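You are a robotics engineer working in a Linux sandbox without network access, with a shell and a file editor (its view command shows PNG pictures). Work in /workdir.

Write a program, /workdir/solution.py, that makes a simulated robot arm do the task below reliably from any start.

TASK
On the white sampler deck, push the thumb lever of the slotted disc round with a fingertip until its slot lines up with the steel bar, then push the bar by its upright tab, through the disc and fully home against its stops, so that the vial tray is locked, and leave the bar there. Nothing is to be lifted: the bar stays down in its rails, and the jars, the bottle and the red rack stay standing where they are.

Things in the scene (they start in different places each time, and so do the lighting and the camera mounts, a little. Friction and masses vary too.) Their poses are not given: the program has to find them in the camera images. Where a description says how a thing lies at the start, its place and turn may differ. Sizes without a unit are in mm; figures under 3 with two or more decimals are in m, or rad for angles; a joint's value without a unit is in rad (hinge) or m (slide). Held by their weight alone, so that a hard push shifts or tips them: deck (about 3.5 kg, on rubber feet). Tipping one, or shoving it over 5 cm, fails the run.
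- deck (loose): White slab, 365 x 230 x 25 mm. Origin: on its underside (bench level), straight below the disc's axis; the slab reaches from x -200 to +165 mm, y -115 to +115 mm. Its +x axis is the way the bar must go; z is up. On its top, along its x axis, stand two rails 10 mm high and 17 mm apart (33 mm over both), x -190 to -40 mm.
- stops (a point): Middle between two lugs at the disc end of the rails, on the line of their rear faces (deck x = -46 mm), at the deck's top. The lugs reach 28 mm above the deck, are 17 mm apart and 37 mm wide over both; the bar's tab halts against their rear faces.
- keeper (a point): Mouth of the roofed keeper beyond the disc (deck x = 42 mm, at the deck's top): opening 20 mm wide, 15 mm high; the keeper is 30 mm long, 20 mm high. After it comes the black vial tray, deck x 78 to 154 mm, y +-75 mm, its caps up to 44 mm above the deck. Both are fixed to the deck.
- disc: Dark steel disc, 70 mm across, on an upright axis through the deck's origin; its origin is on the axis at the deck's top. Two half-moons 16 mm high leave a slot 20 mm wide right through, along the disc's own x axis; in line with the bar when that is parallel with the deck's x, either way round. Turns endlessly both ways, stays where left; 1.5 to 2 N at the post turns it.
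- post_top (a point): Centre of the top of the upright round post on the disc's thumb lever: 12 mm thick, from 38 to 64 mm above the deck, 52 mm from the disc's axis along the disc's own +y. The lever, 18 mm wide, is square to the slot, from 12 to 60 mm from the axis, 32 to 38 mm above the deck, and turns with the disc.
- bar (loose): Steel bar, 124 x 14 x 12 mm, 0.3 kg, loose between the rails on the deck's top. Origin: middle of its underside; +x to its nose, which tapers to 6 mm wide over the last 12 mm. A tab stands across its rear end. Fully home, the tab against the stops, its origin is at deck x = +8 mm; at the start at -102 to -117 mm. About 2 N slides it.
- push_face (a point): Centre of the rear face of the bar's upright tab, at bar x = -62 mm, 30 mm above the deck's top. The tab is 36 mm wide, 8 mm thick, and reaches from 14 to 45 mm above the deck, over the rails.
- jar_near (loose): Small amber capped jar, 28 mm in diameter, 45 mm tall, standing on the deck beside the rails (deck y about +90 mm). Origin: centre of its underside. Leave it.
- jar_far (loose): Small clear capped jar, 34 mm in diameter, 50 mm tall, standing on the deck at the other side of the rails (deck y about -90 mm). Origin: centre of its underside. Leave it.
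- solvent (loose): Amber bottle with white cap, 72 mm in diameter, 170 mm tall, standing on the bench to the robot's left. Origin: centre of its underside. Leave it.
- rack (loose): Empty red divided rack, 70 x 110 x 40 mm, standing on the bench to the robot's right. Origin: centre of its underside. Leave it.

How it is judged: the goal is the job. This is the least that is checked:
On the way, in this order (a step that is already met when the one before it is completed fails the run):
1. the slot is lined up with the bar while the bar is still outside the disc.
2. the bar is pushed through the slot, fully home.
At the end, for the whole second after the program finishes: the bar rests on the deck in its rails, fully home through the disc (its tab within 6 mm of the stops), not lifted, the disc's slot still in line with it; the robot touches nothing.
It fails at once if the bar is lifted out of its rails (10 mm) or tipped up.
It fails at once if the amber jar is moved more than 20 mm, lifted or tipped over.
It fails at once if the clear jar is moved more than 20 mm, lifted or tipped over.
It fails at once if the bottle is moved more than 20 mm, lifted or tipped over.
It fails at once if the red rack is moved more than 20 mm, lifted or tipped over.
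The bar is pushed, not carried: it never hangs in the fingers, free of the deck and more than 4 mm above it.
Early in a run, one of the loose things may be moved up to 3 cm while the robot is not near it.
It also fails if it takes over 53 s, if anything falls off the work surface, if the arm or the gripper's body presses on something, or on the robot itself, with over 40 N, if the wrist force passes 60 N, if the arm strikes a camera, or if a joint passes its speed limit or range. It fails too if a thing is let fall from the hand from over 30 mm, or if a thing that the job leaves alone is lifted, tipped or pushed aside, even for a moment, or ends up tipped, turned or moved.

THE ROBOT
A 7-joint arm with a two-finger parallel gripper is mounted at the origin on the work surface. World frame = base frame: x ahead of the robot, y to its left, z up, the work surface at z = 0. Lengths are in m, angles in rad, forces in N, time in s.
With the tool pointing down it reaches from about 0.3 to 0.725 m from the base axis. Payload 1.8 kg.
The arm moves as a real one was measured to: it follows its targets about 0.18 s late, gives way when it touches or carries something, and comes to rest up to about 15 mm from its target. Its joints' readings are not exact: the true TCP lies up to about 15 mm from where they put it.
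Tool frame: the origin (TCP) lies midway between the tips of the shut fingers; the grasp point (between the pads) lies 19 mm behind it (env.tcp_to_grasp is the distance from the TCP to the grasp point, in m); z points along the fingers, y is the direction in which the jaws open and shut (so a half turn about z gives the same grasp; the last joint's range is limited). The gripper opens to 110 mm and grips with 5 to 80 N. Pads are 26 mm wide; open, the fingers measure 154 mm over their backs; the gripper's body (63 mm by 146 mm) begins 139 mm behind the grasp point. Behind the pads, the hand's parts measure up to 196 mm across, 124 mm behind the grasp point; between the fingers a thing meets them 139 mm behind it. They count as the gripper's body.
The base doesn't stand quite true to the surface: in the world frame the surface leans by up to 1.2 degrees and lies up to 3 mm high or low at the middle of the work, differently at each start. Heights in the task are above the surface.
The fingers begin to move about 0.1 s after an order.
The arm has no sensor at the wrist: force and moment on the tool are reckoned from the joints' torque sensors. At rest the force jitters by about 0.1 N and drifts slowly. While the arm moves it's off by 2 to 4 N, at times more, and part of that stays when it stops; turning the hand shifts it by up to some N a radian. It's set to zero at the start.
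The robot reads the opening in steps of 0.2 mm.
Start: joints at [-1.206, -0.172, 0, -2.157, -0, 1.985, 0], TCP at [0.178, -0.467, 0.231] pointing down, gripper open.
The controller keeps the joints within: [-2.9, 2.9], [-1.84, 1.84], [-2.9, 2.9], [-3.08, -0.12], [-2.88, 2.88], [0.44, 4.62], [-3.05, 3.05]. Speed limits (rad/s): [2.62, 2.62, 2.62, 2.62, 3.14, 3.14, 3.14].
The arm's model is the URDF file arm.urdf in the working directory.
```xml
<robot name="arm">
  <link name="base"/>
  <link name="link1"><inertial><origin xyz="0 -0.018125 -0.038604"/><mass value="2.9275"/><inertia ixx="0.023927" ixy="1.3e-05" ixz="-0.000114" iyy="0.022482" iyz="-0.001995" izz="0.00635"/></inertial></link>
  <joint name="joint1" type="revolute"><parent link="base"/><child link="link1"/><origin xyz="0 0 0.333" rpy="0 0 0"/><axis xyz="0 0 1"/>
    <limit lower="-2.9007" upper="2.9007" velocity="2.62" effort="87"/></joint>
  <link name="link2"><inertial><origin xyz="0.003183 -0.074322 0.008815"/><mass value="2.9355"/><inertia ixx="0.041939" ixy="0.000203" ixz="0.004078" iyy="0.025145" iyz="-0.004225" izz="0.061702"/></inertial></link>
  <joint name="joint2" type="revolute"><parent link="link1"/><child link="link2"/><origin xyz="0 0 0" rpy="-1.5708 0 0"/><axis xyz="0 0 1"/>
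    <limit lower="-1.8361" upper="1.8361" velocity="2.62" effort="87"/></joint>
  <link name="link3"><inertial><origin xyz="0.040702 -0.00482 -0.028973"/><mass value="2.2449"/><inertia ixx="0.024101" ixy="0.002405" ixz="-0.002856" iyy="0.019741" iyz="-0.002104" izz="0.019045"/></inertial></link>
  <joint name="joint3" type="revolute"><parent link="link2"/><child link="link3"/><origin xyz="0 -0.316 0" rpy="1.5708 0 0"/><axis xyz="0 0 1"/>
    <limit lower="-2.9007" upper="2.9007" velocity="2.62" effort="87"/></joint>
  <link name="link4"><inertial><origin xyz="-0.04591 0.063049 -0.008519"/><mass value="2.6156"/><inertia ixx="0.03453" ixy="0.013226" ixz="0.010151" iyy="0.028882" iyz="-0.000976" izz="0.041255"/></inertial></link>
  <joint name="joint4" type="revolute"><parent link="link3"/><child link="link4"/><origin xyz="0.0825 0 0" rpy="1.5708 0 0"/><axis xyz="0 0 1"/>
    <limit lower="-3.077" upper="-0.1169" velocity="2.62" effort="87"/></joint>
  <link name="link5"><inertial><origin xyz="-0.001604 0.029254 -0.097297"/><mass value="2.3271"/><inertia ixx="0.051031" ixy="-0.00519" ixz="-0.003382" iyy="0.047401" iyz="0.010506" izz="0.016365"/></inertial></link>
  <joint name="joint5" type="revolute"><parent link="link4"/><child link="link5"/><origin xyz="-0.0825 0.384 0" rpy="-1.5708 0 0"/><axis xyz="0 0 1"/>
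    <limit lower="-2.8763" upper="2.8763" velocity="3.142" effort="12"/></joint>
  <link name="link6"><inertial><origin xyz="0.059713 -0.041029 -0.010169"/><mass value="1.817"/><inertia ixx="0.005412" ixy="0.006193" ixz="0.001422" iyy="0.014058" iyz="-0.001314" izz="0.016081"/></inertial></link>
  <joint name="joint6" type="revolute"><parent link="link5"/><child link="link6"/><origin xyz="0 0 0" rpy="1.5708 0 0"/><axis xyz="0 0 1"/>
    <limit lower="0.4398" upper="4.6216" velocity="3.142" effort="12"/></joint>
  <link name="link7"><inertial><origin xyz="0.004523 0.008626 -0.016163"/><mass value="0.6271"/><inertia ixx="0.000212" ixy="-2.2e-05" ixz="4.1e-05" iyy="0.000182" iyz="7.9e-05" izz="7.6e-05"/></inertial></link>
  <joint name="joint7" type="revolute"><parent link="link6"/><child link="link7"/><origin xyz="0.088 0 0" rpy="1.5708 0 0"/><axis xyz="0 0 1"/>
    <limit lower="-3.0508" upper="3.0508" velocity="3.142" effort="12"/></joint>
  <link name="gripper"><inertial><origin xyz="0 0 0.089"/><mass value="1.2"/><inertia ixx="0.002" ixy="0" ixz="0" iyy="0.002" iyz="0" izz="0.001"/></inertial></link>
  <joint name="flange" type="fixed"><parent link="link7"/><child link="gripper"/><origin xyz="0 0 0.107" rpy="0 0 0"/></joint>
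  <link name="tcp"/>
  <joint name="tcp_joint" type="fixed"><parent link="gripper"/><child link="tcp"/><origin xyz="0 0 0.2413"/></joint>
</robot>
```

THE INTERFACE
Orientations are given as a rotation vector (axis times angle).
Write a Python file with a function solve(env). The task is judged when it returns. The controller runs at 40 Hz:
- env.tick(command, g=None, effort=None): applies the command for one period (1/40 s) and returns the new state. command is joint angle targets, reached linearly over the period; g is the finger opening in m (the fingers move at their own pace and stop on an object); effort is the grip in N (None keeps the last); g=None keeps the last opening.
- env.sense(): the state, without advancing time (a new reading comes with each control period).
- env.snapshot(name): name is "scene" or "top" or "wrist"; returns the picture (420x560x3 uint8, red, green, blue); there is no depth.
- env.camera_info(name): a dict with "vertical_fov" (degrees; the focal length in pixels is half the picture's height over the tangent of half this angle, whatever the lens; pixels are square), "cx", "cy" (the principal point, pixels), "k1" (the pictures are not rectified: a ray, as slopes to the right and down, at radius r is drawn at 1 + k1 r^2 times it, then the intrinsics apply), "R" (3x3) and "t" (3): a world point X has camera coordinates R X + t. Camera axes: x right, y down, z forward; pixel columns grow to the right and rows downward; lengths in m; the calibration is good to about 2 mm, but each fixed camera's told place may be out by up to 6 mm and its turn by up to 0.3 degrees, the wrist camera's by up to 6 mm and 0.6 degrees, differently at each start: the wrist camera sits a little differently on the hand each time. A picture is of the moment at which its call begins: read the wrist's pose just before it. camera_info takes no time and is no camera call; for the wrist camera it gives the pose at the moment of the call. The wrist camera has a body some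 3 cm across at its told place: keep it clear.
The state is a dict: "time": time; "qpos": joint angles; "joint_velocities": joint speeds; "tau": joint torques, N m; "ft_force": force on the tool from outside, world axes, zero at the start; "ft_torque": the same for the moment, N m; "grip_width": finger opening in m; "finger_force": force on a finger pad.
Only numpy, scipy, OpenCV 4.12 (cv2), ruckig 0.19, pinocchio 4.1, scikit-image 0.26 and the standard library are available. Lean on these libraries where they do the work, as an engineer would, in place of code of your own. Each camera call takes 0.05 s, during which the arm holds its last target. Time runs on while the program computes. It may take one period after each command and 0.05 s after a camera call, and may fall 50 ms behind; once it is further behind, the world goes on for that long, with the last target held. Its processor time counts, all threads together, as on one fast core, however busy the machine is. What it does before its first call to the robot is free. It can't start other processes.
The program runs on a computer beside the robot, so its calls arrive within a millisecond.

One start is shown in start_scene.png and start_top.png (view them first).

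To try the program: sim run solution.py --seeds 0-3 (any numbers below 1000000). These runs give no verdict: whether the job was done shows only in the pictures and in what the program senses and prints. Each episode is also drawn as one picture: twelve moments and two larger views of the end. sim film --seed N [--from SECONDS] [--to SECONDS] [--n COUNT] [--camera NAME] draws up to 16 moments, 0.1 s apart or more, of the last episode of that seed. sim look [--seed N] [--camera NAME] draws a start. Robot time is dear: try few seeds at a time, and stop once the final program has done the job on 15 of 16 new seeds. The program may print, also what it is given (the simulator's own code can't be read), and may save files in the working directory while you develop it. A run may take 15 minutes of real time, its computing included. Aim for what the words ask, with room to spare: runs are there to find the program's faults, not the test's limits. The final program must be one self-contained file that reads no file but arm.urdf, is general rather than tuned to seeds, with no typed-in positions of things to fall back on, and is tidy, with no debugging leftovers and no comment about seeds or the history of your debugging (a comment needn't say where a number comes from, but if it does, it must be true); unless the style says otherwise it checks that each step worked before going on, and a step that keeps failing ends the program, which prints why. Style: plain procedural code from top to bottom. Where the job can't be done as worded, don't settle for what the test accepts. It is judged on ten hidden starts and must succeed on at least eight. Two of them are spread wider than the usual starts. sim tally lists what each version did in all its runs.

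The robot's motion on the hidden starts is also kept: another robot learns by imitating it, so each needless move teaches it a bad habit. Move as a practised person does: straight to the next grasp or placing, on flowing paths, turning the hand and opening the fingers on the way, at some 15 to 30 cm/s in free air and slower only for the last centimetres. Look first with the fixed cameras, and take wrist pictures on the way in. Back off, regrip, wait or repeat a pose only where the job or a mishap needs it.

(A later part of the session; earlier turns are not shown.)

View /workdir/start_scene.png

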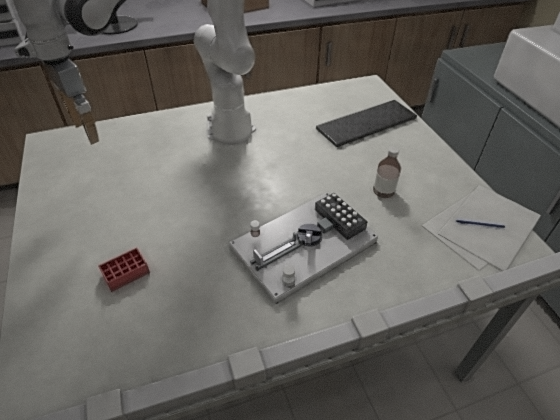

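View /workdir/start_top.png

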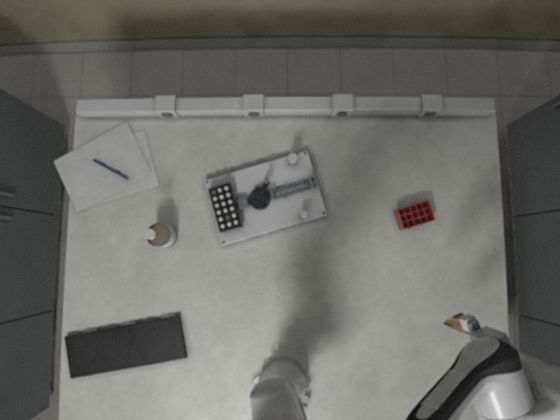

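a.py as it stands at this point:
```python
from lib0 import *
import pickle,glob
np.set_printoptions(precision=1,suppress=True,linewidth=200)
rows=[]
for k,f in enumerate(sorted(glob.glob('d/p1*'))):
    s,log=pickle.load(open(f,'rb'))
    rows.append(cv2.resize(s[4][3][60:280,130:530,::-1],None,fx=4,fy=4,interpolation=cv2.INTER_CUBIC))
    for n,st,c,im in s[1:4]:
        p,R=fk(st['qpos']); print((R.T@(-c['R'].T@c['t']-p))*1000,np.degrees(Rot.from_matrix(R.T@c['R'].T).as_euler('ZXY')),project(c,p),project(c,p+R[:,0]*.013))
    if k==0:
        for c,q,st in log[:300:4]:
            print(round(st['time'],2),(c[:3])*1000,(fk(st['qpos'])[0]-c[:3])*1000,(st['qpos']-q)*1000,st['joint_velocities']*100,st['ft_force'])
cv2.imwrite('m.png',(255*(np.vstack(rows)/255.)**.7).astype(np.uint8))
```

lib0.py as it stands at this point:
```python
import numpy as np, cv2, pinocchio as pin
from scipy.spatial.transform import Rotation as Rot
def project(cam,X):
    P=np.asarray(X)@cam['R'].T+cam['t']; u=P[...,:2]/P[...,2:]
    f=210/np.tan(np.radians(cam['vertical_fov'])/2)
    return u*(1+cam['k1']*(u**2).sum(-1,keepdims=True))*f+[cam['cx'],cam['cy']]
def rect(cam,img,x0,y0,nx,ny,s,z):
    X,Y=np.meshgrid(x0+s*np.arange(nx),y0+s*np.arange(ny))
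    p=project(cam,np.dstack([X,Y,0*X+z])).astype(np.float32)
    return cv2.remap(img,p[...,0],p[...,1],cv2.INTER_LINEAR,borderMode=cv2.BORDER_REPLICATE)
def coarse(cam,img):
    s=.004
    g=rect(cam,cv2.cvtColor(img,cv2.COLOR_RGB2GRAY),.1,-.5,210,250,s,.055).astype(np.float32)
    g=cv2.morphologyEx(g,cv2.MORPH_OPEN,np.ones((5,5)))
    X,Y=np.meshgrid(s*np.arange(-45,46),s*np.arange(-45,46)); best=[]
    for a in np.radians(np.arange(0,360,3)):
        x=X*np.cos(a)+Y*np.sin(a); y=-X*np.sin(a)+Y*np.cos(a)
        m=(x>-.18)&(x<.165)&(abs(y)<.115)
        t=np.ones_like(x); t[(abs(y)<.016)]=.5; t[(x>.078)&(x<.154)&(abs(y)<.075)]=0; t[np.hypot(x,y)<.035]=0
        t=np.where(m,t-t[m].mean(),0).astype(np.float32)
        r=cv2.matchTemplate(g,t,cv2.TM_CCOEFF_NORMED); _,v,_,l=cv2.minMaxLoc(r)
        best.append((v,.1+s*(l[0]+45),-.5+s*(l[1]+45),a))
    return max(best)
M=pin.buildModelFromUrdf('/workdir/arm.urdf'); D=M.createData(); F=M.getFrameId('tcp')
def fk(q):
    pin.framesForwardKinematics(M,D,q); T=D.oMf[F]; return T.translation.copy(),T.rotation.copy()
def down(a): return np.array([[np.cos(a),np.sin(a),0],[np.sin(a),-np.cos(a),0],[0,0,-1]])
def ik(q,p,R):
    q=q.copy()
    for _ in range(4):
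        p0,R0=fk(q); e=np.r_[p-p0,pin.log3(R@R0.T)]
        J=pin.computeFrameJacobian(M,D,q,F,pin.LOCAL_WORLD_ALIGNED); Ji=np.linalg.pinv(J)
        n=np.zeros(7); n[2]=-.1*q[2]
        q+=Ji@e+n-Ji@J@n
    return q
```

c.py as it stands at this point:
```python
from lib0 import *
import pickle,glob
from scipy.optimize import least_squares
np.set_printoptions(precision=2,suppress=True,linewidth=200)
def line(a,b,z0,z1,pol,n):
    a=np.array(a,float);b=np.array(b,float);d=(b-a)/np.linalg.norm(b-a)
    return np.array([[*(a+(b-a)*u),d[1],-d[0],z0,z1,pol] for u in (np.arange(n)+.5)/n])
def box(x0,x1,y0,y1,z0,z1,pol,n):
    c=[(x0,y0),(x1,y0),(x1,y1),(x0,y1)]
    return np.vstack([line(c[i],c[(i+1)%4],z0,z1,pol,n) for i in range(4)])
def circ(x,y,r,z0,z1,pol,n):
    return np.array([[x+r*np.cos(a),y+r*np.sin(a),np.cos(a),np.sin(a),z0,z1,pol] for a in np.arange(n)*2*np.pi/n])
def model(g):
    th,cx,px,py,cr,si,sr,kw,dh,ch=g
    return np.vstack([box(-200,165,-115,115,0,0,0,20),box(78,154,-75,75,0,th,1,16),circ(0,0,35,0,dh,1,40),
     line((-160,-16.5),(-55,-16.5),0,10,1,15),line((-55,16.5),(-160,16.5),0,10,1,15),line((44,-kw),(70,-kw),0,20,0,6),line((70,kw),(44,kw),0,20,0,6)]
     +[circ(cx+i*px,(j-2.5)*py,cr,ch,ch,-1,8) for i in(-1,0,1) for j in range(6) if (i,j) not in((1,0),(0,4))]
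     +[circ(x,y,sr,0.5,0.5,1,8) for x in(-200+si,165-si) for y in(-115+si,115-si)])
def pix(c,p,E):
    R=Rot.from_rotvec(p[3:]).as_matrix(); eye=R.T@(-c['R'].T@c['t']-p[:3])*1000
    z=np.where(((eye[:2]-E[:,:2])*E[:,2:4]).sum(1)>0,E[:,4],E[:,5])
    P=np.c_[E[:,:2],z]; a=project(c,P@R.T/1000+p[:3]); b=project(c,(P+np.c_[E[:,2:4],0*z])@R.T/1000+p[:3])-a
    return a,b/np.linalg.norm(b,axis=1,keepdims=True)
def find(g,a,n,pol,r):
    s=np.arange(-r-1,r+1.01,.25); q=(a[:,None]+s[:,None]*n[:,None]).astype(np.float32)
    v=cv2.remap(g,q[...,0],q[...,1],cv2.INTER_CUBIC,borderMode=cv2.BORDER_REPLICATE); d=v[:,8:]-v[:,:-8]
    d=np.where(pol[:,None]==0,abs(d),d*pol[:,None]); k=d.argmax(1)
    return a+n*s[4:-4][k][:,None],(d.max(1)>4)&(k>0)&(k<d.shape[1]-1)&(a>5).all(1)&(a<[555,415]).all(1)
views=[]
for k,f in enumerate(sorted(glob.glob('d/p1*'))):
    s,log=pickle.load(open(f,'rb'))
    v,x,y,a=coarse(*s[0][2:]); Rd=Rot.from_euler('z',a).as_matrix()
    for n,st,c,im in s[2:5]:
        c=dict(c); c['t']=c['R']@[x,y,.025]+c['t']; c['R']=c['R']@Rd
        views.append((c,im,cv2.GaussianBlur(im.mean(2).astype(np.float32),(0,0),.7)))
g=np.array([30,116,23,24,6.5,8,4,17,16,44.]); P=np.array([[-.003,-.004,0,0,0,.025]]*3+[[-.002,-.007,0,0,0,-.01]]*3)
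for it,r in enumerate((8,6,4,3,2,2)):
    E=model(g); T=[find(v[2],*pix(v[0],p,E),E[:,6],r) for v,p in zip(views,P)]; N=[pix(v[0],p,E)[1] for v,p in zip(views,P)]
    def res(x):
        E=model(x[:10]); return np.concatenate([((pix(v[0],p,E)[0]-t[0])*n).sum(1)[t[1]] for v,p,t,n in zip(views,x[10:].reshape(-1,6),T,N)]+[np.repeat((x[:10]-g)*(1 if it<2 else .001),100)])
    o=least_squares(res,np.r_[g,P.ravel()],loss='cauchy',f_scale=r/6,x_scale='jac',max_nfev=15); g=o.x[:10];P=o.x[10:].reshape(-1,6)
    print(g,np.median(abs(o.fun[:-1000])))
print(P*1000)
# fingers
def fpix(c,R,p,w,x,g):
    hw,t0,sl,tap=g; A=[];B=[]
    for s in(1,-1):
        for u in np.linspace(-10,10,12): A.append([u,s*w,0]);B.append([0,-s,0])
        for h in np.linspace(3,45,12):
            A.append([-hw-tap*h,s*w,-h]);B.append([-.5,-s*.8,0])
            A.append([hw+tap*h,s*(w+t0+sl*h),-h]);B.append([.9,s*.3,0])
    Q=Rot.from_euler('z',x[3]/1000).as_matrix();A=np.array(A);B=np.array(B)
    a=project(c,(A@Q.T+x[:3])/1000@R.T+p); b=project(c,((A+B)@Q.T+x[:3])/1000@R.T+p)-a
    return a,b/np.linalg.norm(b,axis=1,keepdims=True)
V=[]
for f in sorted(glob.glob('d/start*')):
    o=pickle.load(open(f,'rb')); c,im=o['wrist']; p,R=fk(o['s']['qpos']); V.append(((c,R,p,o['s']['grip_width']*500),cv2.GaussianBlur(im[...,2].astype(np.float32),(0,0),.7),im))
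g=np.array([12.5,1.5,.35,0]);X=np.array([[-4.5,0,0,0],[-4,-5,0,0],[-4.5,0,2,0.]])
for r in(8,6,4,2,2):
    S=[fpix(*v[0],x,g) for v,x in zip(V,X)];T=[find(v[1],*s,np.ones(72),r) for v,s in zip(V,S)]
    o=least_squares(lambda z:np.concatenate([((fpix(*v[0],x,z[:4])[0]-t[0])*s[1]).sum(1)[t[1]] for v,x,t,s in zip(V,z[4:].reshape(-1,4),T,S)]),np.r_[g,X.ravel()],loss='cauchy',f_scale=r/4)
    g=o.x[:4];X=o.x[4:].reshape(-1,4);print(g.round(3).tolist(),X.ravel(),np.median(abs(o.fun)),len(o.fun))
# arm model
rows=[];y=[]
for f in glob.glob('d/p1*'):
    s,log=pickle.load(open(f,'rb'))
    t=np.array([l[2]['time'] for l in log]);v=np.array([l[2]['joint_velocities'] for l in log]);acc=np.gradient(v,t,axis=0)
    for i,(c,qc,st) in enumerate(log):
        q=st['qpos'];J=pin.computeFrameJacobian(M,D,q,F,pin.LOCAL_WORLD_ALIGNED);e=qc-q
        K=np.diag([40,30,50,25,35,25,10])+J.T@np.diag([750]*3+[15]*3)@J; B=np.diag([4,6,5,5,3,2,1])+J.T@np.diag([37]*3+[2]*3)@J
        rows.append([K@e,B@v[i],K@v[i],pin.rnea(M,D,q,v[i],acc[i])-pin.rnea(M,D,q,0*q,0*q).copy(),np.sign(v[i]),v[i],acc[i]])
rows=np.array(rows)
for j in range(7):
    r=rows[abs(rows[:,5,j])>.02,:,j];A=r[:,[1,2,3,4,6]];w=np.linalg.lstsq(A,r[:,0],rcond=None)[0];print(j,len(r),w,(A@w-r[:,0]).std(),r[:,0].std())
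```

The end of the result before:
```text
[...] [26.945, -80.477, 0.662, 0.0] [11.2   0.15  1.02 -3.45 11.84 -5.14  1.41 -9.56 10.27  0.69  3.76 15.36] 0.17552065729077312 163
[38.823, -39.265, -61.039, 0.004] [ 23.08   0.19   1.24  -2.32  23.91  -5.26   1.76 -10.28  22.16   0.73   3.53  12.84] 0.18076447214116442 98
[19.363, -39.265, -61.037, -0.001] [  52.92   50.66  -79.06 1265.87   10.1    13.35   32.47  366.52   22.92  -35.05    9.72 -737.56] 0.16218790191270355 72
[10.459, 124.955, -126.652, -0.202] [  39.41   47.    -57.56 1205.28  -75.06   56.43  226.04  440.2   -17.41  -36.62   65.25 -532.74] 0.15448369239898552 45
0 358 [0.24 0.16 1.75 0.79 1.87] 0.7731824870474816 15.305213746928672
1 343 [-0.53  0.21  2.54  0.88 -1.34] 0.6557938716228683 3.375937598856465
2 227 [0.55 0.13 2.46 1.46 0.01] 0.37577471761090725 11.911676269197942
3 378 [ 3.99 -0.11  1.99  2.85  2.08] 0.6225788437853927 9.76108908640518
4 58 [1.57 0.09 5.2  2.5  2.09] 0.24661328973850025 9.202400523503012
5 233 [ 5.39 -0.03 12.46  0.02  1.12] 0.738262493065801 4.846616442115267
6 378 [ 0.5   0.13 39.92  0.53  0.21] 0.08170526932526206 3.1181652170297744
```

```bash
cd /workdir; sed -i 's/hw,t0,sl,tap=g;/hw,t0,sl,tap=g; t0=1.5;/; s/np.r_\[g,X.ravel()\],loss/np.r_[g,X.ravel()],bounds=(-20,20),loss/; s/enumerate((8,6,4,3,2,2))/enumerate(())/' c.py; python c.py | sed -n 7,11p
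cat > solution.py <<'E'
"""Line the slotted disc up with the bar, then push the bar home through it.

The fixed cameras give a first pose of the deck and its lever. On the way in and while pushing,
an edge model of the deck is fitted to wrist pictures. Both pushes are made with the side of the
shut fingers that faces the wrist camera, so the thing being pushed stays in view.

Units are m, rad, s and N. The deck frame used here has its origin on the deck's top, on the
disc's axis. A hand pose is (x, y, z, yaw) of the TCP, with the fingers pointing down.
"""
import os

import cv2
import numpy as np
import pinocchio as pin
from scipy.spatial.transform import Rotation

# Geometry.
DECK_HEIGHT = 0.025
POST_ORBIT = 0.052
POST_RADIUS = 0.006
RAILS_REAR = -0.190
BAR_HOME = 0.008
TAB_BEHIND = 0.062          # from the bar's origin back to the face that is pushed
FINGER_HALF_WIDTH = 0.0125
FINGER_TIP = 0.0015         # thickness of one finger at its tip
FINGER_FLARE = 0.38         # growth of that thickness per length of finger

# Heights of the fingertips above the deck.
HOVER_Z = 0.125
CLEAR_Z = 0.080
TURN_Z = 0.045
PUSH_Z = 0.024

# Motion.
DT = 0.025
LAG_TICKS = 7
SMOOTHING = np.hanning(20)[1:-1] / np.hanning(20).sum()
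FREE_SPEED = 0.28
NEAR_SPEED = 0.15
YAW_SPEED = 1.6
WRIST_RANGE = 2.9
FORCE_LIMIT = 18.0

# Checks.
SLOT_TOLERANCE = np.radians(2.5)
HOME_TOLERANCE = 0.0025
TRIES = 3

ARM = pin.buildModelFromUrdf("arm.urdf" if os.path.exists("arm.urdf") else "/workdir/arm.urdf")
ARM_DATA = ARM.createData()
TCP = ARM.getFrameId("tcp")


# ---------------------------------------------------------------- frames and kinematics

def wrap(angle, period=2 * np.pi):
    return (angle + period / 2) % period - period / 2


def frame(shift=(0, 0, 0), turn=(0, 0, 0)):
    pose = np.eye(4)
    pose[:3, :3] = Rotation.from_rotvec(turn).as_matrix()
    pose[:3, 3] = shift
    return pose


def transform(pose, points):
    return np.asarray(points) @ pose[:3, :3].T + pose[:3, 3]


def yaw_of(pose):
    return np.arctan2(pose[1, 0], pose[0, 0])


def tool_pose(q):
    pin.framesForwardKinematics(ARM, ARM_DATA, q)
    return ARM_DATA.oMf[TCP].homogeneous.copy()


def joints_for(hand, q):
    """Joint angles near q for a hand pose in the world, with the elbow kept upright."""
    wanted = Rotation.from_euler("xz", [np.pi, hand[3]]).as_matrix()
    for _ in range(3):
        pose = tool_pose(q)
        error = np.r_[hand[:3] - pose[:3, 3], pin.log3(wanted @ pose[:3, :3].T), -q[2]]
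        jac = pin.computeFrameJacobian(ARM, ARM_DATA, q, TCP, pin.LOCAL_WORLD_ALIGNED)
        jac = np.vstack([jac, np.eye(7)[2]])
        q = q + np.linalg.solve(jac.T @ jac + 1e-5 * np.eye(7), jac.T @ error)
        q = np.clip(q, ARM.lowerPositionLimit + 0.05, ARM.upperPositionLimit - 0.05)
    return q


# ---------------------------------------------------------------- edge models
# A row is a point on the outline of an upright prism: x, y, outward normal (2), foot and top
# height, and contrast (DARK or BRIGHT against its surroundings, or EITHER).

DARK, EITHER, BRIGHT = 1, 0, -1


def side(start, end, foot, top, contrast, count):
    """Points along a straight side, with the outside to the right."""
    along = np.subtract(end, start)
    normal = np.array([along[1], -along[0]]) / np.linalg.norm(along)
    return np.array([[*(start + along * (i + 0.5) / count), *normal, foot, top, contrast]
                     for i in range(count)])


def flanks(x0, x1, half_width, *rest):
    return np.vstack([side((x0, -half_width), (x1, -half_width), *rest),
                      side((x1, half_width), (x0, half_width), *rest)])


def box(x0, x1, half_width, *rest):
    return np.vstack([flanks(x0, x1, half_width, *rest),
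                      side((x1, -half_width), (x1, half_width), *rest),
                      side((x0, half_width), (x0, -half_width), *rest)])


def circle(x, y, radius, foot, top, contrast, count):
    angles = np.linspace(0, 2 * np.pi, count, endpoint=False)
    return np.array([[x + radius * c, y + radius * s, c, s, foot, top, contrast]
                     for c, s in zip(np.cos(angles), np.sin(angles))])


BOLD_EDGES = np.vstack([
    circle(0, 0, 0.035, 0, 0.016, DARK, 60),                    # disc
    box(0.078, 0.154, 0.075, 0, 0.032, DARK, 16),               # tray
    flanks(-0.150, -0.060, 0.0165, 0, 0.010, DARK, 14)])        # rails
DECK_EDGES = np.vstack([
    BOLD_EDGES,
    box(-0.200, 0.165, 0.115, 0, 0, EITHER, 24),                # slab
    flanks(0.044, 0.070, 0.017, 0, 0.020, EITHER, 6),           # keeper
    *[circle(x, y, 0.004, 0, 0, DARK, 8)                        # corner screws
      for x in (-0.1915, 0.1565) for y in (-0.1065, 0.1065)],
    *[circle(x, y, 0.0062, 0.044, 0.044, BRIGHT, 8)             # vial caps
      for x in (0.094, 0.116, 0.138) for y in 0.023 * np.arange(-2.5, 3)]])
LEVER_EDGES = np.vstack([                                       # x runs along the lever
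    flanks(0.036, 0.060, 0.009, 0.032, 0.038, DARK, 10),
    flanks(0.013, 0.036, 0.009, 0.038, 0.038, EITHER, 6),
    side((0.060, -0.009), (0.060, 0.009), 0.032, 0.038, DARK, 8),
    circle(POST_ORBIT, 0, POST_RADIUS, 0.064, 0.064, EITHER, 20),
    side((-0.010, -0.030), (-0.010, 0.030), 0.016, 0.016, EITHER, 12),      # slot
    side((0.010, 0.030), (0.010, -0.030), 0.016, 0.016, EITHER, 12)])
TAB_EDGES = box(-TAB_BEHIND, -TAB_BEHIND + 0.008, 0.018, 0.045, 0.045, EITHER, 12)


def outline(model, part_to_camera):
    """The model as seen from the camera: points, normals and contrasts."""
    eye = np.linalg.inv(part_to_camera)[:2, 3]
    facing = ((eye - model[:, :2]) * model[:, 2:4]).sum(1) > 0
    points = np.c_[model[:, :2], np.where(facing, model[:, 4], model[:, 5])]
    return points, np.c_[model[:, 2:4], np.zeros(len(model))], model[:, 6]


def finger_outline(opening):
    """The open fingertips as the wrist camera sees them, in the tool frame."""
    points, normals = [], []
    for sign in (-1, 1):
        for x in np.linspace(-0.010, 0.010, 14):
            points.append([x, sign * opening / 2, 0])
            normals.append([0, -sign, 0])
        for up in np.linspace(0.003, 0.040, 12):
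            back = opening / 2 + FINGER_TIP + FINGER_FLARE * up
            points += [[-FINGER_HALF_WIDTH, sign * opening / 2, -up],
                       [FINGER_HALF_WIDTH, sign * back, -up]]
            normals += [[-0.5, -0.85 * sign, 0], [0.95, 0.3 * sign, 0]]
    return np.array(points), np.array(normals), np.full(len(points), DARK)


# ---------------------------------------------------------------- vision

def take_picture(env, name):
    info = env.camera_info(name)
    image = env.snapshot(name)
    view = np.eye(4)
    view[:3, :3], view[:3, 3] = info["R"], info["t"]
    grey = cv2.cvtColor(image.astype(np.float32), cv2.COLOR_RGB2GRAY)
    return {"view": view, "centre": np.array([info["cx"], info["cy"]]), "k1": info["k1"],
            "focal": len(image) / 2 / np.tan(np.radians(info["vertical_fov"]) / 2),
            "image": image, "shade": shade_of(grey), "hidden": np.zeros(grey.shape, np.uint8)}


def shade_of(channel):
    """Log brightness, in which an edge is about as strong in shadow as in light."""
    return np.log(cv2.GaussianBlur(channel.astype(np.float32), (0, 0), 0.7) + 40)


def project(picture, part_to_camera, points):
    local = transform(part_to_camera, points)
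    slopes = np.clip(local[..., :2] / local[..., 2:], -1, 1)
    stretch = 1 + picture["k1"] * (slopes ** 2).sum(-1, keepdims=True)
    return slopes * stretch * picture["focal"] + picture["centre"]


def project_edges(picture, part_to_camera, points, normals):
    pixels = project(picture, part_to_camera, points)
    across = project(picture, part_to_camera, points + 0.001 * normals) - pixels
    return pixels, across / (np.linalg.norm(across, axis=-1, keepdims=True) + 1e-9)


def sample(image, pixels):
    return cv2.remap(image, pixels.astype(np.float32), None, cv2.INTER_LINEAR,
                     borderMode=cv2.BORDER_REPLICATE)


def in_view(picture, pixels):
    rows, columns = picture["hidden"].shape
    u, v = pixels[..., 0], pixels[..., 1]
    inside = (u > 3) & (v > 3) & (u < columns - 4) & (v < rows - 4)
    return inside & (sample(picture["hidden"], pixels) == 0)


def edge_strength(picture, pixels, across, contrast):
    step = sample(picture["shade"], pixels + across) - sample(picture["shade"], pixels - across)
    return np.where(contrast == EITHER, np.abs(step), step * contrast) * in_view(picture, pixels)


def search_pose(picture, pose, edges, reach, turns):
    """Slide and turn a part (pose: part to camera) in its own plane to where it matches best."""
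    points, normals, contrast = edges
    small = cv2.pyrDown(cv2.pyrDown(picture["shade"]))
    slope = np.dstack(np.gradient(small)[::-1])
    slope /= np.linalg.norm(slope, axis=2, keepdims=True) + 0.06
    slope[picture["hidden"][::4, ::4] > 0] = 0
    pad = int(reach * picture["focal"] / pose[2, 3] / 4) + 1
    slope = np.pad(slope, ((2 * pad, 2 * pad), (2 * pad, 2 * pad), (0, 0)))
    best_score, best_pose = -np.inf, pose
    for turn in turns:
        turned = pose @ frame(turn=(0, 0, turn))
        pixels, across = project_edges(picture, turned, points, normals)
        stencil = np.zeros((small.shape[0] + 2 * pad, small.shape[1] + 2 * pad, 2), np.float32)
        cells = np.rint(pixels / 4).astype(int) + pad
        keep = ((cells >= 0) & (cells < stencil.shape[1::-1])).all(1)
        stencil[cells[keep, 1], cells[keep, 0]] = (across * contrast[:, None])[keep]
        _, score, _, cell = cv2.minMaxLoc(cv2.matchTemplate(slope, stencil, cv2.TM_CCORR))
        if score > best_score:
            axes = project(picture, turned, [[0, 0, 0], [0.01, 0, 0], [0, 0.01, 0]])
            shift = 0.01 * np.linalg.solve((axes[1:] - axes[0]).T, 4 * (np.array(cell) - pad))
            best_score, best_pose = score, turned @ frame((*shift, 0))
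    return best_pose


def fit_pose(picture, pose, edges, spread, radii):
    """Pull a part's edges onto the picture's, within each of the radii (pixels) in turn.

    spread is the uncertainty of the first guess, as shift and turn in the part's frame.
    Returns the pose, and the share and number of the visible points that lie on an edge.
    """
    points, normals, contrast = edges
    moved = np.zeros(6)
    for radius in radii:
        pixels, across = project_edges(picture, pose, points, normals)
        offsets = np.linspace(-radius, radius, 25)
        strength = edge_strength(picture, pixels[:, None] + offsets[:, None] * across[:, None],
                                 across[:, None], contrast[:, None])
        miss = offsets[strength.argmax(1)]
        found = (strength.max(1) > 0.025) & (np.abs(miss) < radius)
        motions = [*np.eye(3), *(np.cross(axis, points) for axis in np.eye(3))]
        jac = np.stack([((project(picture, pose, points + 1e-5 * m) - pixels) * across).sum(1)
                        for m in motions], 1) / 1e-5 * spread
        step = np.zeros(6)
        for _ in range(4):
            weight = 0.3 * found / (1 + ((miss - jac @ step) * 4 / radius) ** 2)
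            step = np.linalg.solve(jac.T * weight @ jac + np.eye(6), jac.T * weight @ miss - moved)
        moved += step
        pose = pose @ frame(*np.split(step * spread, 2))
    matched = np.sum(found & (np.abs(miss - jac @ step) < 1.2))
    return pose, matched / max(in_view(picture, pixels[None]).sum(), 1), matched


def placement_scores(picture, deck_to_camera, model, turns, slides):
    """How well (up to 1) a model matches at each turn about the deck's z and slide along its x."""
    turns, slides = np.broadcast_arrays(turns, slides)
    spin = np.exp(1j * turns)[:, None]
    place = spin * (model[:, 0] + 1j * model[:, 1]) + slides[:, None]
    normal = spin * (model[:, 2] + 1j * model[:, 3])
    rows = np.tile(model, (len(turns), 1))
    rows[:, :4] = np.stack([place.real, place.imag, normal.real, normal.imag], -1).reshape(-1, 4)
    points, normals, _ = outline(rows, deck_to_camera)
    shape = (len(turns), len(model), 3)
    pixels, across = project_edges(picture, deck_to_camera, points.reshape(shape),
                                   normals.reshape(shape))
    strength = edge_strength(picture, pixels, across, model[:, 6])
    return (strength / (np.abs(strength) + 0.08)).mean(1)


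def find_deck(picture):
    """Rough pose of the deck, from the pattern of tray, disc and rails in the top picture."""
    cell = 0.004
    x, y = np.meshgrid(np.arange(0.1, 0.94, cell), np.arange(-0.55, 0.55, cell))
    plane = np.dstack([x, y, np.full_like(x, DECK_HEIGHT + 0.025)])
    plan = sample(picture["shade"], project(picture, picture["view"], plane))
    plan = cv2.morphologyEx(plan - plan.mean(), cv2.MORPH_OPEN, np.ones((5, 5)))
    half = 45
    u, v = cell * (np.mgrid[-half:half + 1, -half:half + 1][::-1])
    best_score, best_pose = 0.4, None
    for yaw in np.radians(np.arange(0, 360, 4)):
        along, aside = u * np.cos(yaw) + v * np.sin(yaw), np.abs(v * np.cos(yaw) - u * np.sin(yaw))
        slab = (along > -0.180) & (along < 0.165) & (aside < 0.115)
        pattern = np.where(aside < 0.0165, 0.6, 1.0)
        pattern[(along > 0.078) & (along < 0.154) & (aside < 0.075)] = 0
        pattern[np.hypot(u, v) < 0.035] = 0
        pattern = (slab * (pattern - pattern[slab].mean())).astype(np.float32)
        _, score, _, (i, j) = cv2.minMaxLoc(cv2.matchTemplate(plan, pattern, cv2.TM_CCOEFF_NORMED))
        if score > best_score:
            best_score = score
            best_pose = frame((*plane[j + half, i + half, :2], DECK_HEIGHT), (0, 0, yaw))
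    if best_pose is None:
        raise RuntimeError("the deck was not found in the top picture")
    return best_pose


def survey(env):
    """Deck pose and lever angle from the fixed cameras."""
    top, scene = take_picture(env, "top"), take_picture(env, "scene")
    deck = find_deck(top)
    angles = np.radians(np.arange(0, 360, 2))
    spread = np.array([0.01, 0.01, 0.001, 0.003, 0.003, 0.04])
    scores = 0
    for picture in (scene, top):
        pose = picture["view"] @ deck
        pose, _, _ = fit_pose(picture, pose, outline(BOLD_EDGES, pose), spread, (6, 3))
        pose, _, _ = fit_pose(picture, pose, outline(DECK_EDGES, pose), spread, (2, 2))
        scores = scores + placement_scores(picture, pose, LEVER_EDGES, angles, 0.0)
    return np.linalg.inv(top["view"]) @ pose, angles[scores.argmax()]


def calibrate_wrist(env):
    """Tool-to-camera pose, corrected by where the open fingertips appear."""
    state = env.sense()
    picture = take_picture(env, "wrist")
    picture["shade"] = shade_of(picture["image"][..., 2])      # the fingers are darkest in blue
    edges = finger_outline(state["grip_width"])
    pose = search_pose(picture, picture["view"] @ tool_pose(state["qpos"]), edges, 0.012, [0])
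    spread = np.array([0.005, 0.005, 0.004, 0.001, 0.001, 0.007])
    pose, share, _ = fit_pose(picture, pose, edges, spread, (7, 4, 2, 2))
    if share < 0.4:
        raise RuntimeError("the fingertips were not found in the wrist picture")
    return pose


def look(run, wide=False):
    """Update the deck's pose from a wrist picture, without stopping the arm.

    Returns the picture, or None if the deck was not recognised in it.
    """
    tick(run, ahead=1)
    tool = tool_pose(run["state"]["qpos"])
    picture = take_picture(run["env"], "wrist")
    view = run["mount"] @ np.linalg.inv(tool)

    front = FINGER_HALF_WIDTH + 0.001
    edge = [[front, FINGER_TIP + 0.002 + FINGER_FLARE * up, -up] for up in (0, 0.05, 0.12)]
    fingers = project(picture, run["mount"], np.r_[edge, np.multiply(edge, [1, -1, 1])[::-1]])
    cv2.fillPoly(picture["hidden"], [np.rint(fingers).astype(np.int32)], 1)
    picture["hidden"][int(fingers[:, 1].max()):] = 1

    pose = view @ run["deck"]
    spread = np.array([0.003, 0.003, 0.002, 0.004, 0.004, 0.01])
    if wide:
        spread = np.array([0.01, 0.01, 0.01, 0.01, 0.01, 0.04])
        pose = search_pose(picture, pose, outline(BOLD_EDGES, pose), 0.055,
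                           np.radians(np.arange(-12, 13, 3)))
    pose, _, _ = fit_pose(picture, pose, outline(BOLD_EDGES, pose), spread, (10, 6))
    pose, share, count = fit_pose(picture, pose, outline(DECK_EDGES, pose), spread, (4, 2.5, 2))
    if share < 0.45 or count < 35:
        return None
    run["deck"] = np.linalg.inv(view) @ pose
    picture["deck"] = pose
    picture["tool"] = np.linalg.inv(pose) @ run["mount"]
    return picture


def read_lever(picture, near, within):
    """Direction of the lever in the deck frame, or None if it does not show."""
    if picture is None:
        return None
    for reach, step in ((within, np.radians(1)), (np.radians(1.5), np.radians(0.1))):
        angles = near + np.arange(-reach, reach, step)
        scores = placement_scores(picture, picture["deck"], LEVER_EDGES, angles, 0.0)
        near = angles[scores.argmax()]
    return near if scores.max() > 0.22 else None


def read_bar(picture):
    """Deck x of the bar, whose tab stands ahead of the fingers, or None if it does not show."""
    if picture is None:
        return None
    touching = picture["tool"][0, 3] + FINGER_HALF_WIDTH + TAB_BEHIND
    places = np.arange(min(touching, BAR_HOME) - 0.004, BAR_HOME + 0.003, 0.0002)
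    scores = placement_scores(picture, picture["deck"], TAB_EDGES, 0.0, places)
    return places[scores.argmax()] if scores.max() > 0.25 else None


# ---------------------------------------------------------------- motion
# run["route"] holds one world hand pose per control period, along straight legs. The arm is
# sent a moving average of it, which rounds the corners and eases every change of speed or plan.

def route_index(run):
    return int(round((run["env"].sense()["time"] - run["start"]) / DT))


def smoothed(run, index):
    last = len(run["route"]) - 1
    return SMOOTHING @ [run["route"][min(max(index - i, 0), last)] for i in range(len(SMOOTHING))]


def hand_on_deck(run):
    """The hand's present pose in the deck frame."""
    place = transform(np.linalg.inv(run["deck"]), tool_pose(run["state"]["qpos"])[:3, 3])
    return np.r_[place, smoothed(run, route_index(run))[3] - yaw_of(run["deck"])]


def plan(run, legs):
    """Replace the rest of the route by legs of (hand pose on the deck, speed).

    Returns the route index at which each leg ends.
    """
    route, now = run["route"], route_index(run)
    route.extend([route[-1]] * (now + 1 - len(route)))
    del route[now + 1:]
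    ends = []
    for hand, speed in legs:
        goal = np.r_[transform(run["deck"], hand[:3]), hand[3] + yaw_of(run["deck"])]
        change = goal - route[-1]
        duration = max(np.linalg.norm(change[:3]) / speed, abs(change[3]) / YAW_SPEED)
        route.extend(np.linspace(route[-1], goal, max(int(round(duration / DT)), 1) + 1)[1:])
        ends.append(len(route) - 1)
    return ends


def tick(run, ahead=0):
    """One control period, with PI feedback on the hand's place against the joints' friction."""
    now = route_index(run)
    place = tool_pose(run["env"].sense()["qpos"])[:3, 3]
    error = np.clip(smoothed(run, now - LAG_TICKS)[:3] - place, -0.006, 0.006)
    run["bias"] = np.clip(run["bias"] + 3.0 * DT * error, -0.015, 0.015)
    hand = smoothed(run, now + 1 + ahead) + np.r_[run["bias"] + 0.8 * error, 0]
    run["q"] = joints_for(hand, run["q"])
    run["state"] = run["env"].tick(run["q"], 0.0, 30.0)


def follow(run, until=None, force_limit=FORCE_LIMIT):
    """Follow the route to an index, or until at rest at its end. False if the hand is blocked."""
    if until is None:
        until = len(run["route"]) + len(SMOOTHING) + LAG_TICKS - 3
    while route_index(run) < until:
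        tick(run)
        if np.linalg.norm(run["state"]["ft_force"]) > force_limit:
            return False
    return True


def back_off(run, height):
    """Legs that take the fingers back from what they push, and up."""
    x, y, z, yaw = hand_on_deck(run)
    return [((x - back * np.cos(yaw), y - back * np.sin(yaw), up, yaw), NEAR_SPEED)
            for back, up in ((0.012, z), (0.020, max(height, z)))]


def recover(run):
    """Drop the route where the hand is, and rise clear of the deck."""
    yaw = smoothed(run, route_index(run))[3]
    run["route"] = [np.r_[tool_pose(run["state"]["qpos"])[:3, 3], yaw]]
    run["start"], run["bias"] = run["env"].sense()["time"], np.zeros(3)
    plan(run, back_off(run, HOVER_Z))
    follow(run, force_limit=np.inf)


# ---------------------------------------------------------------- turning the disc

def slot_error(lever):
    return wrap(lever - np.pi / 2, np.pi)


def choose_turn(run):
    """The shortest turn that lines the slot up and that the wrist can follow."""
    lever, deck = run["lever"], run["deck"]
    post = transform(deck, [POST_ORBIT * np.cos(lever), POST_ORBIT * np.sin(lever), 0])
    neutral = np.arctan2(post[1], post[0]) - yaw_of(deck)       # yaw with the last joint at zero
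    shortest = -slot_error(lever)
    for sweep in (shortest, shortest - np.copysign(np.pi, shortest)):
        way = np.copysign(1, sweep)
        end_yaw = neutral + wrap(lever + sweep + way * np.pi / 2 - neutral)
        square = end_yaw - sweep                                # pushing square to the lever
        start_yaw = np.clip(square + way * min(abs(sweep) / 2, np.radians(25)),
                            neutral - WRIST_RANGE, neutral + WRIST_RANGE)
        if abs(start_yaw - square) < np.radians(40):
            break
    return {"from": lever, "sweep": sweep, "way": way, "start_yaw": start_yaw,
            "end_yaw": end_yaw, "reach": FINGER_HALF_WIDTH + POST_RADIUS}


def behind_post(turn, share, gap=0.0, height=TURN_Z):
    """Hand pose, a gap behind the post, when a share of the turn is done."""
    angle = turn["from"] + share * turn["sweep"]
    yaw = turn["start_yaw"] + share * (turn["end_yaw"] - turn["start_yaw"])
    place = POST_ORBIT * np.exp(1j * angle) - (turn["reach"] + gap) * np.exp(1j * yaw)
    return np.array([place.real, place.imag, height, yaw])


def approach_post(run):
    """Fly to above the post, finding the deck and the lever with the wrist camera on the way."""
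    ends = plan(run, [(behind_post(choose_turn(run), 0, 0.020, HOVER_Z), FREE_SPEED)])
    for until in (ends[0] - 3, ends[0] + 10, None):
        if not follow(run, until):
            raise RuntimeError("the hand was blocked on its way to the deck")
        lever = read_lever(look(run, wide=True), run["lever"], np.pi)
        if lever is not None:
            run["lever"] = lever
            return
    raise RuntimeError("the wrist camera did not find the deck and its lever")


def sweep_post(run):
    """Come down behind the post and push it round. True if the slot is then seen in line."""
    turn = choose_turn(run)
    goal = turn["from"] + turn["sweep"]
    ends = plan(run, [(behind_post(turn, 0, 0.013, CLEAR_Z), NEAR_SPEED)])
    if not follow(run, ends[0] - 3):
        return False
    lever = read_lever(look(run), run["lever"], np.radians(15))
    if lever is None:
        return False
    turn.update({"from": lever, "sweep": goal - lever})

    length = abs(turn["sweep"]) * POST_ORBIT
    shares = np.linspace(0, 1, int(length / 0.005) + 2)
    legs = [(behind_post(turn, 0, 0.011), 0.10)]
    while len(shares):
        arc = [(behind_post(turn, share), 0.06 if (1 - share) * length > 0.008 else 0.025)
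               for share in shares]
        ends = np.array(plan(run, legs + arc)[len(legs):])
        if not follow(run, ends[0] + 8):
            return False
        picture = look(run)
        lever = read_lever(picture, turn["from"] + turn["sweep"] / 2, abs(turn["sweep"]) / 2 + 0.3)
        if lever is not None and turn["way"] * (lever - turn["from"]) > np.radians(3):
            post = [POST_ORBIT * np.cos(lever), POST_ORBIT * np.sin(lever), TURN_Z]
            reach = transform(np.linalg.inv(picture["tool"]), post)[0]
            turn["reach"] += np.clip(reach - turn["reach"], -0.002, 0.002) / 2
        legs, shares = [], shares[ends > route_index(run)]

    for _ in range(TRIES):
        plan(run, [(behind_post(turn, 1), 0.025)])
        if not follow(run):
            return False
        lever = read_lever(look(run), goal, np.radians(30))
        if lever is None:
            return False
        run["lever"] = lever
        short = turn["way"] * (goal - lever)
        if abs(short) < SLOT_TOLERANCE:
            return True
        if not 0 < short < np.radians(12):
            return False
        turn["reach"] -= 0.8 * short * POST_ORBIT
    return False


def line_up_slot(run):
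    for _ in range(TRIES):
        approach_post(run)
        if abs(slot_error(run["lever"])) < SLOT_TOLERANCE or sweep_post(run):
            print(f"slot lined up, {np.degrees(slot_error(run['lever'])):+.1f} degrees off")
            return
        recover(run)
        lever = read_lever(look(run, wide=True), run["lever"], np.pi)
        if lever is not None:
            run["lever"] = lever
    raise RuntimeError("the slot could not be lined up with the bar")


# ---------------------------------------------------------------- pushing the bar

def slide_bar(run):
    """Come down behind the rails and push the tab to its stops. False if blocked on the way."""
    behind = RAILS_REAR - FINGER_HALF_WIDTH - 0.002
    home = BAR_HOME - TAB_BEHIND - FINGER_HALF_WIDTH
    ends = plan(run, back_off(run, CLEAR_Z)[:1] + [((-0.080, hand_on_deck(run)[1] * 0.6, CLEAR_Z, 0), FREE_SPEED),
                                                   ((behind, 0, CLEAR_Z - 0.008, 0), FREE_SPEED),
                                                   ((behind, 0, PUSH_Z, 0), NEAR_SPEED)])
    if not follow(run, ends[-1] - 3):
        return False
    for x, speed in ((behind + 0.030, 0.06), (home - 0.060, 0.10), (home - 0.012, 0.10)):
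        look(run)
        ends = plan(run, [((x, 0, PUSH_Z, 0), speed)])
        if not follow(run, ends[0] - 3):
            return False
    look(run)
    plan(run, [((home + 0.002, 0, PUSH_Z, 0), 0.03)])
    return follow(run)


def push_bar_home(run):
    for _ in range(TRIES):
        if slide_bar(run):
            ends = plan(run, back_off(run, CLEAR_Z))
            follow(run, ends[0] + len(SMOOTHING) - 3, np.inf)
            picture = look(run)
            follow(run, force_limit=np.inf)
        else:
            recover(run)
            picture = look(run, wide=True)
        bar, lever = read_bar(picture), read_lever(picture, run["lever"], np.radians(30))
        if bar is not None and BAR_HOME - bar < HOME_TOLERANCE:
            print(f"bar home, its tab {1000 * (BAR_HOME - bar):.1f} mm from the stops")
            return
    raise RuntimeError("the bar was not seen to reach its stops")


def solve(env):
    try:
        mount = calibrate_wrist(env)
        deck, lever = survey(env)
        state = env.sense()
        tool = tool_pose(state["qpos"])
        run = {"env": env, "state": state, "q": state["qpos"], "start": state["time"],
               "route": [np.r_[tool[:3, 3], yaw_of(tool)]], "bias": np.zeros(3),
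               "mount": mount, "deck": deck, "lever": lever}
        line_up_slot(run)
        push_bar_home(run)
    except RuntimeError as reason:
        print(f"stopped: {reason}")
E
cat > off.py <<'E'
from solution import *
import pickle,glob,time
np.set_printoptions(precision=1,suppress=True,linewidth=200)
class E:
    def __init__(s,o): s.o=o
    def camera_info(s,n): return s.o[n][0]
    def snapshot(s,n): return s.o[n][1]
    def sense(s): return s.o['s']
import solution; solution.tick=lambda *a,**k:None
for f in sorted(glob.glob('d/start*')):
    o=pickle.load(open(f,'rb'));e=E(o);t=time.process_time();m=calibrate_wrist(e);d,l=survey(e)
    print(f,np.linalg.inv(m)[:3,3]*1000,d[:3,3]*1000,np.degrees([yaw_of(d),l]),time.process_time()-t)
    g=f.replace('start','p1')
    if os.path.exists(g):
        for n,st,c,im in pickle.load(open(g,'rb'))[0][2:7]:
            run=dict(env=E({'wrist':(c,im)}),state=st,mount=m,deck=d@frame((.02,-.02,0),(0,0,.1)));t=time.process_time()
            p=look(run,True);lv=read_lever(p,l,np.pi)
            print('  ',p is not None,run['deck'][:3,3]*1000,Rotation.from_matrix(run['deck'][:3,:3]).as_euler('xyz',True),lv and np.degrees(lv),time.process_time()-t)
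E
python off.py
```

```text
[12.199, 9.263, 0.45, 0.001] [-3.57  0.14 -1.42 -8.23 -2.8  -4.87 -1.06 -3.51 -4.51  0.34  0.69  7.92] 0.35282444776331884 215
[12.167, -11.866, 0.478, 0.001] [-3.65  0.19 -1.58 -6.8  -2.87 -4.89 -1.26 -3.44 -4.64  0.29  0.77  6.32] 0.30500690648998724 216
[12.22, -15.164, 0.468, 0.002] [-3.56  0.2  -1.49 -5.91 -2.8  -4.9  -1.26 -3.14 -4.56  0.34  0.8   8.28] 0.28876751593479894 215
[12.171, 0.424, 0.472, 0.002] [-3.58  0.21 -1.5  -5.77 -2.81 -4.96 -1.19 -4.96 -4.56  0.35  0.78  7.85] 0.2528356513396568 216
[12.153, 5.954, 0.472, 0.004] [-3.6   0.2  -1.52 -5.59 -2.82 -4.95 -1.12 -3.77 -4.54  0.36  0.88  9.75] 0.2816299968092213 216
d/start_0947b6.pkl [  73.6    1.5 -219. ] [605.4  33.8  24.8] [ 67.4 216. ] 0.18577856999999987
   True [609.7  27.5  32.3] [-0.5 -0.2 67.8] 218.7999999999979 0.046277021999999945
   True [609.8  27.3  34.3] [-0.4  0.3 68. ] 215.79999999999794 0.04398553300000008
   True [609.2  27.5  34.8] [-0.5 -0.1 68. ] 216.99999999999795 0.04641691399999992
   False [631.5  44.6  24.8] [ 0.   0.  73.2] None 0.035739046
   False [631.5  44.6  24.8] [ 0.   0.  73.2] None 0.03458349800000016
d/start_d0884b.pkl [  72.9    6.9 -219.4] [470.9 204.5  24.8] [110.3 158. ] 0.13432700799999986
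   True [484.3 192.3  29.4] [ -0.    0.3 110.2] 156.899999999998 0.057582248999999974
   False [482.7 230.2  24.8] [ -0.   0. 116.] None 0.04624216300000006
   False [482.7 230.2  24.8] [ -0.   0. 116.] None 0.047551952000000064
   True [484.8 191.4  29.9] [ -0.1  -0.1 110.3] None 0.06311404599999992
   False [482.7 230.2  24.8] [ -0.   0. 116.] None 0.04673808099999999
d/start_eb1737.pkl [  74.6    1.2 -221.1] [ 450.2 -102.4   24.7] [ 71.1 192. ] 0.143525833
```

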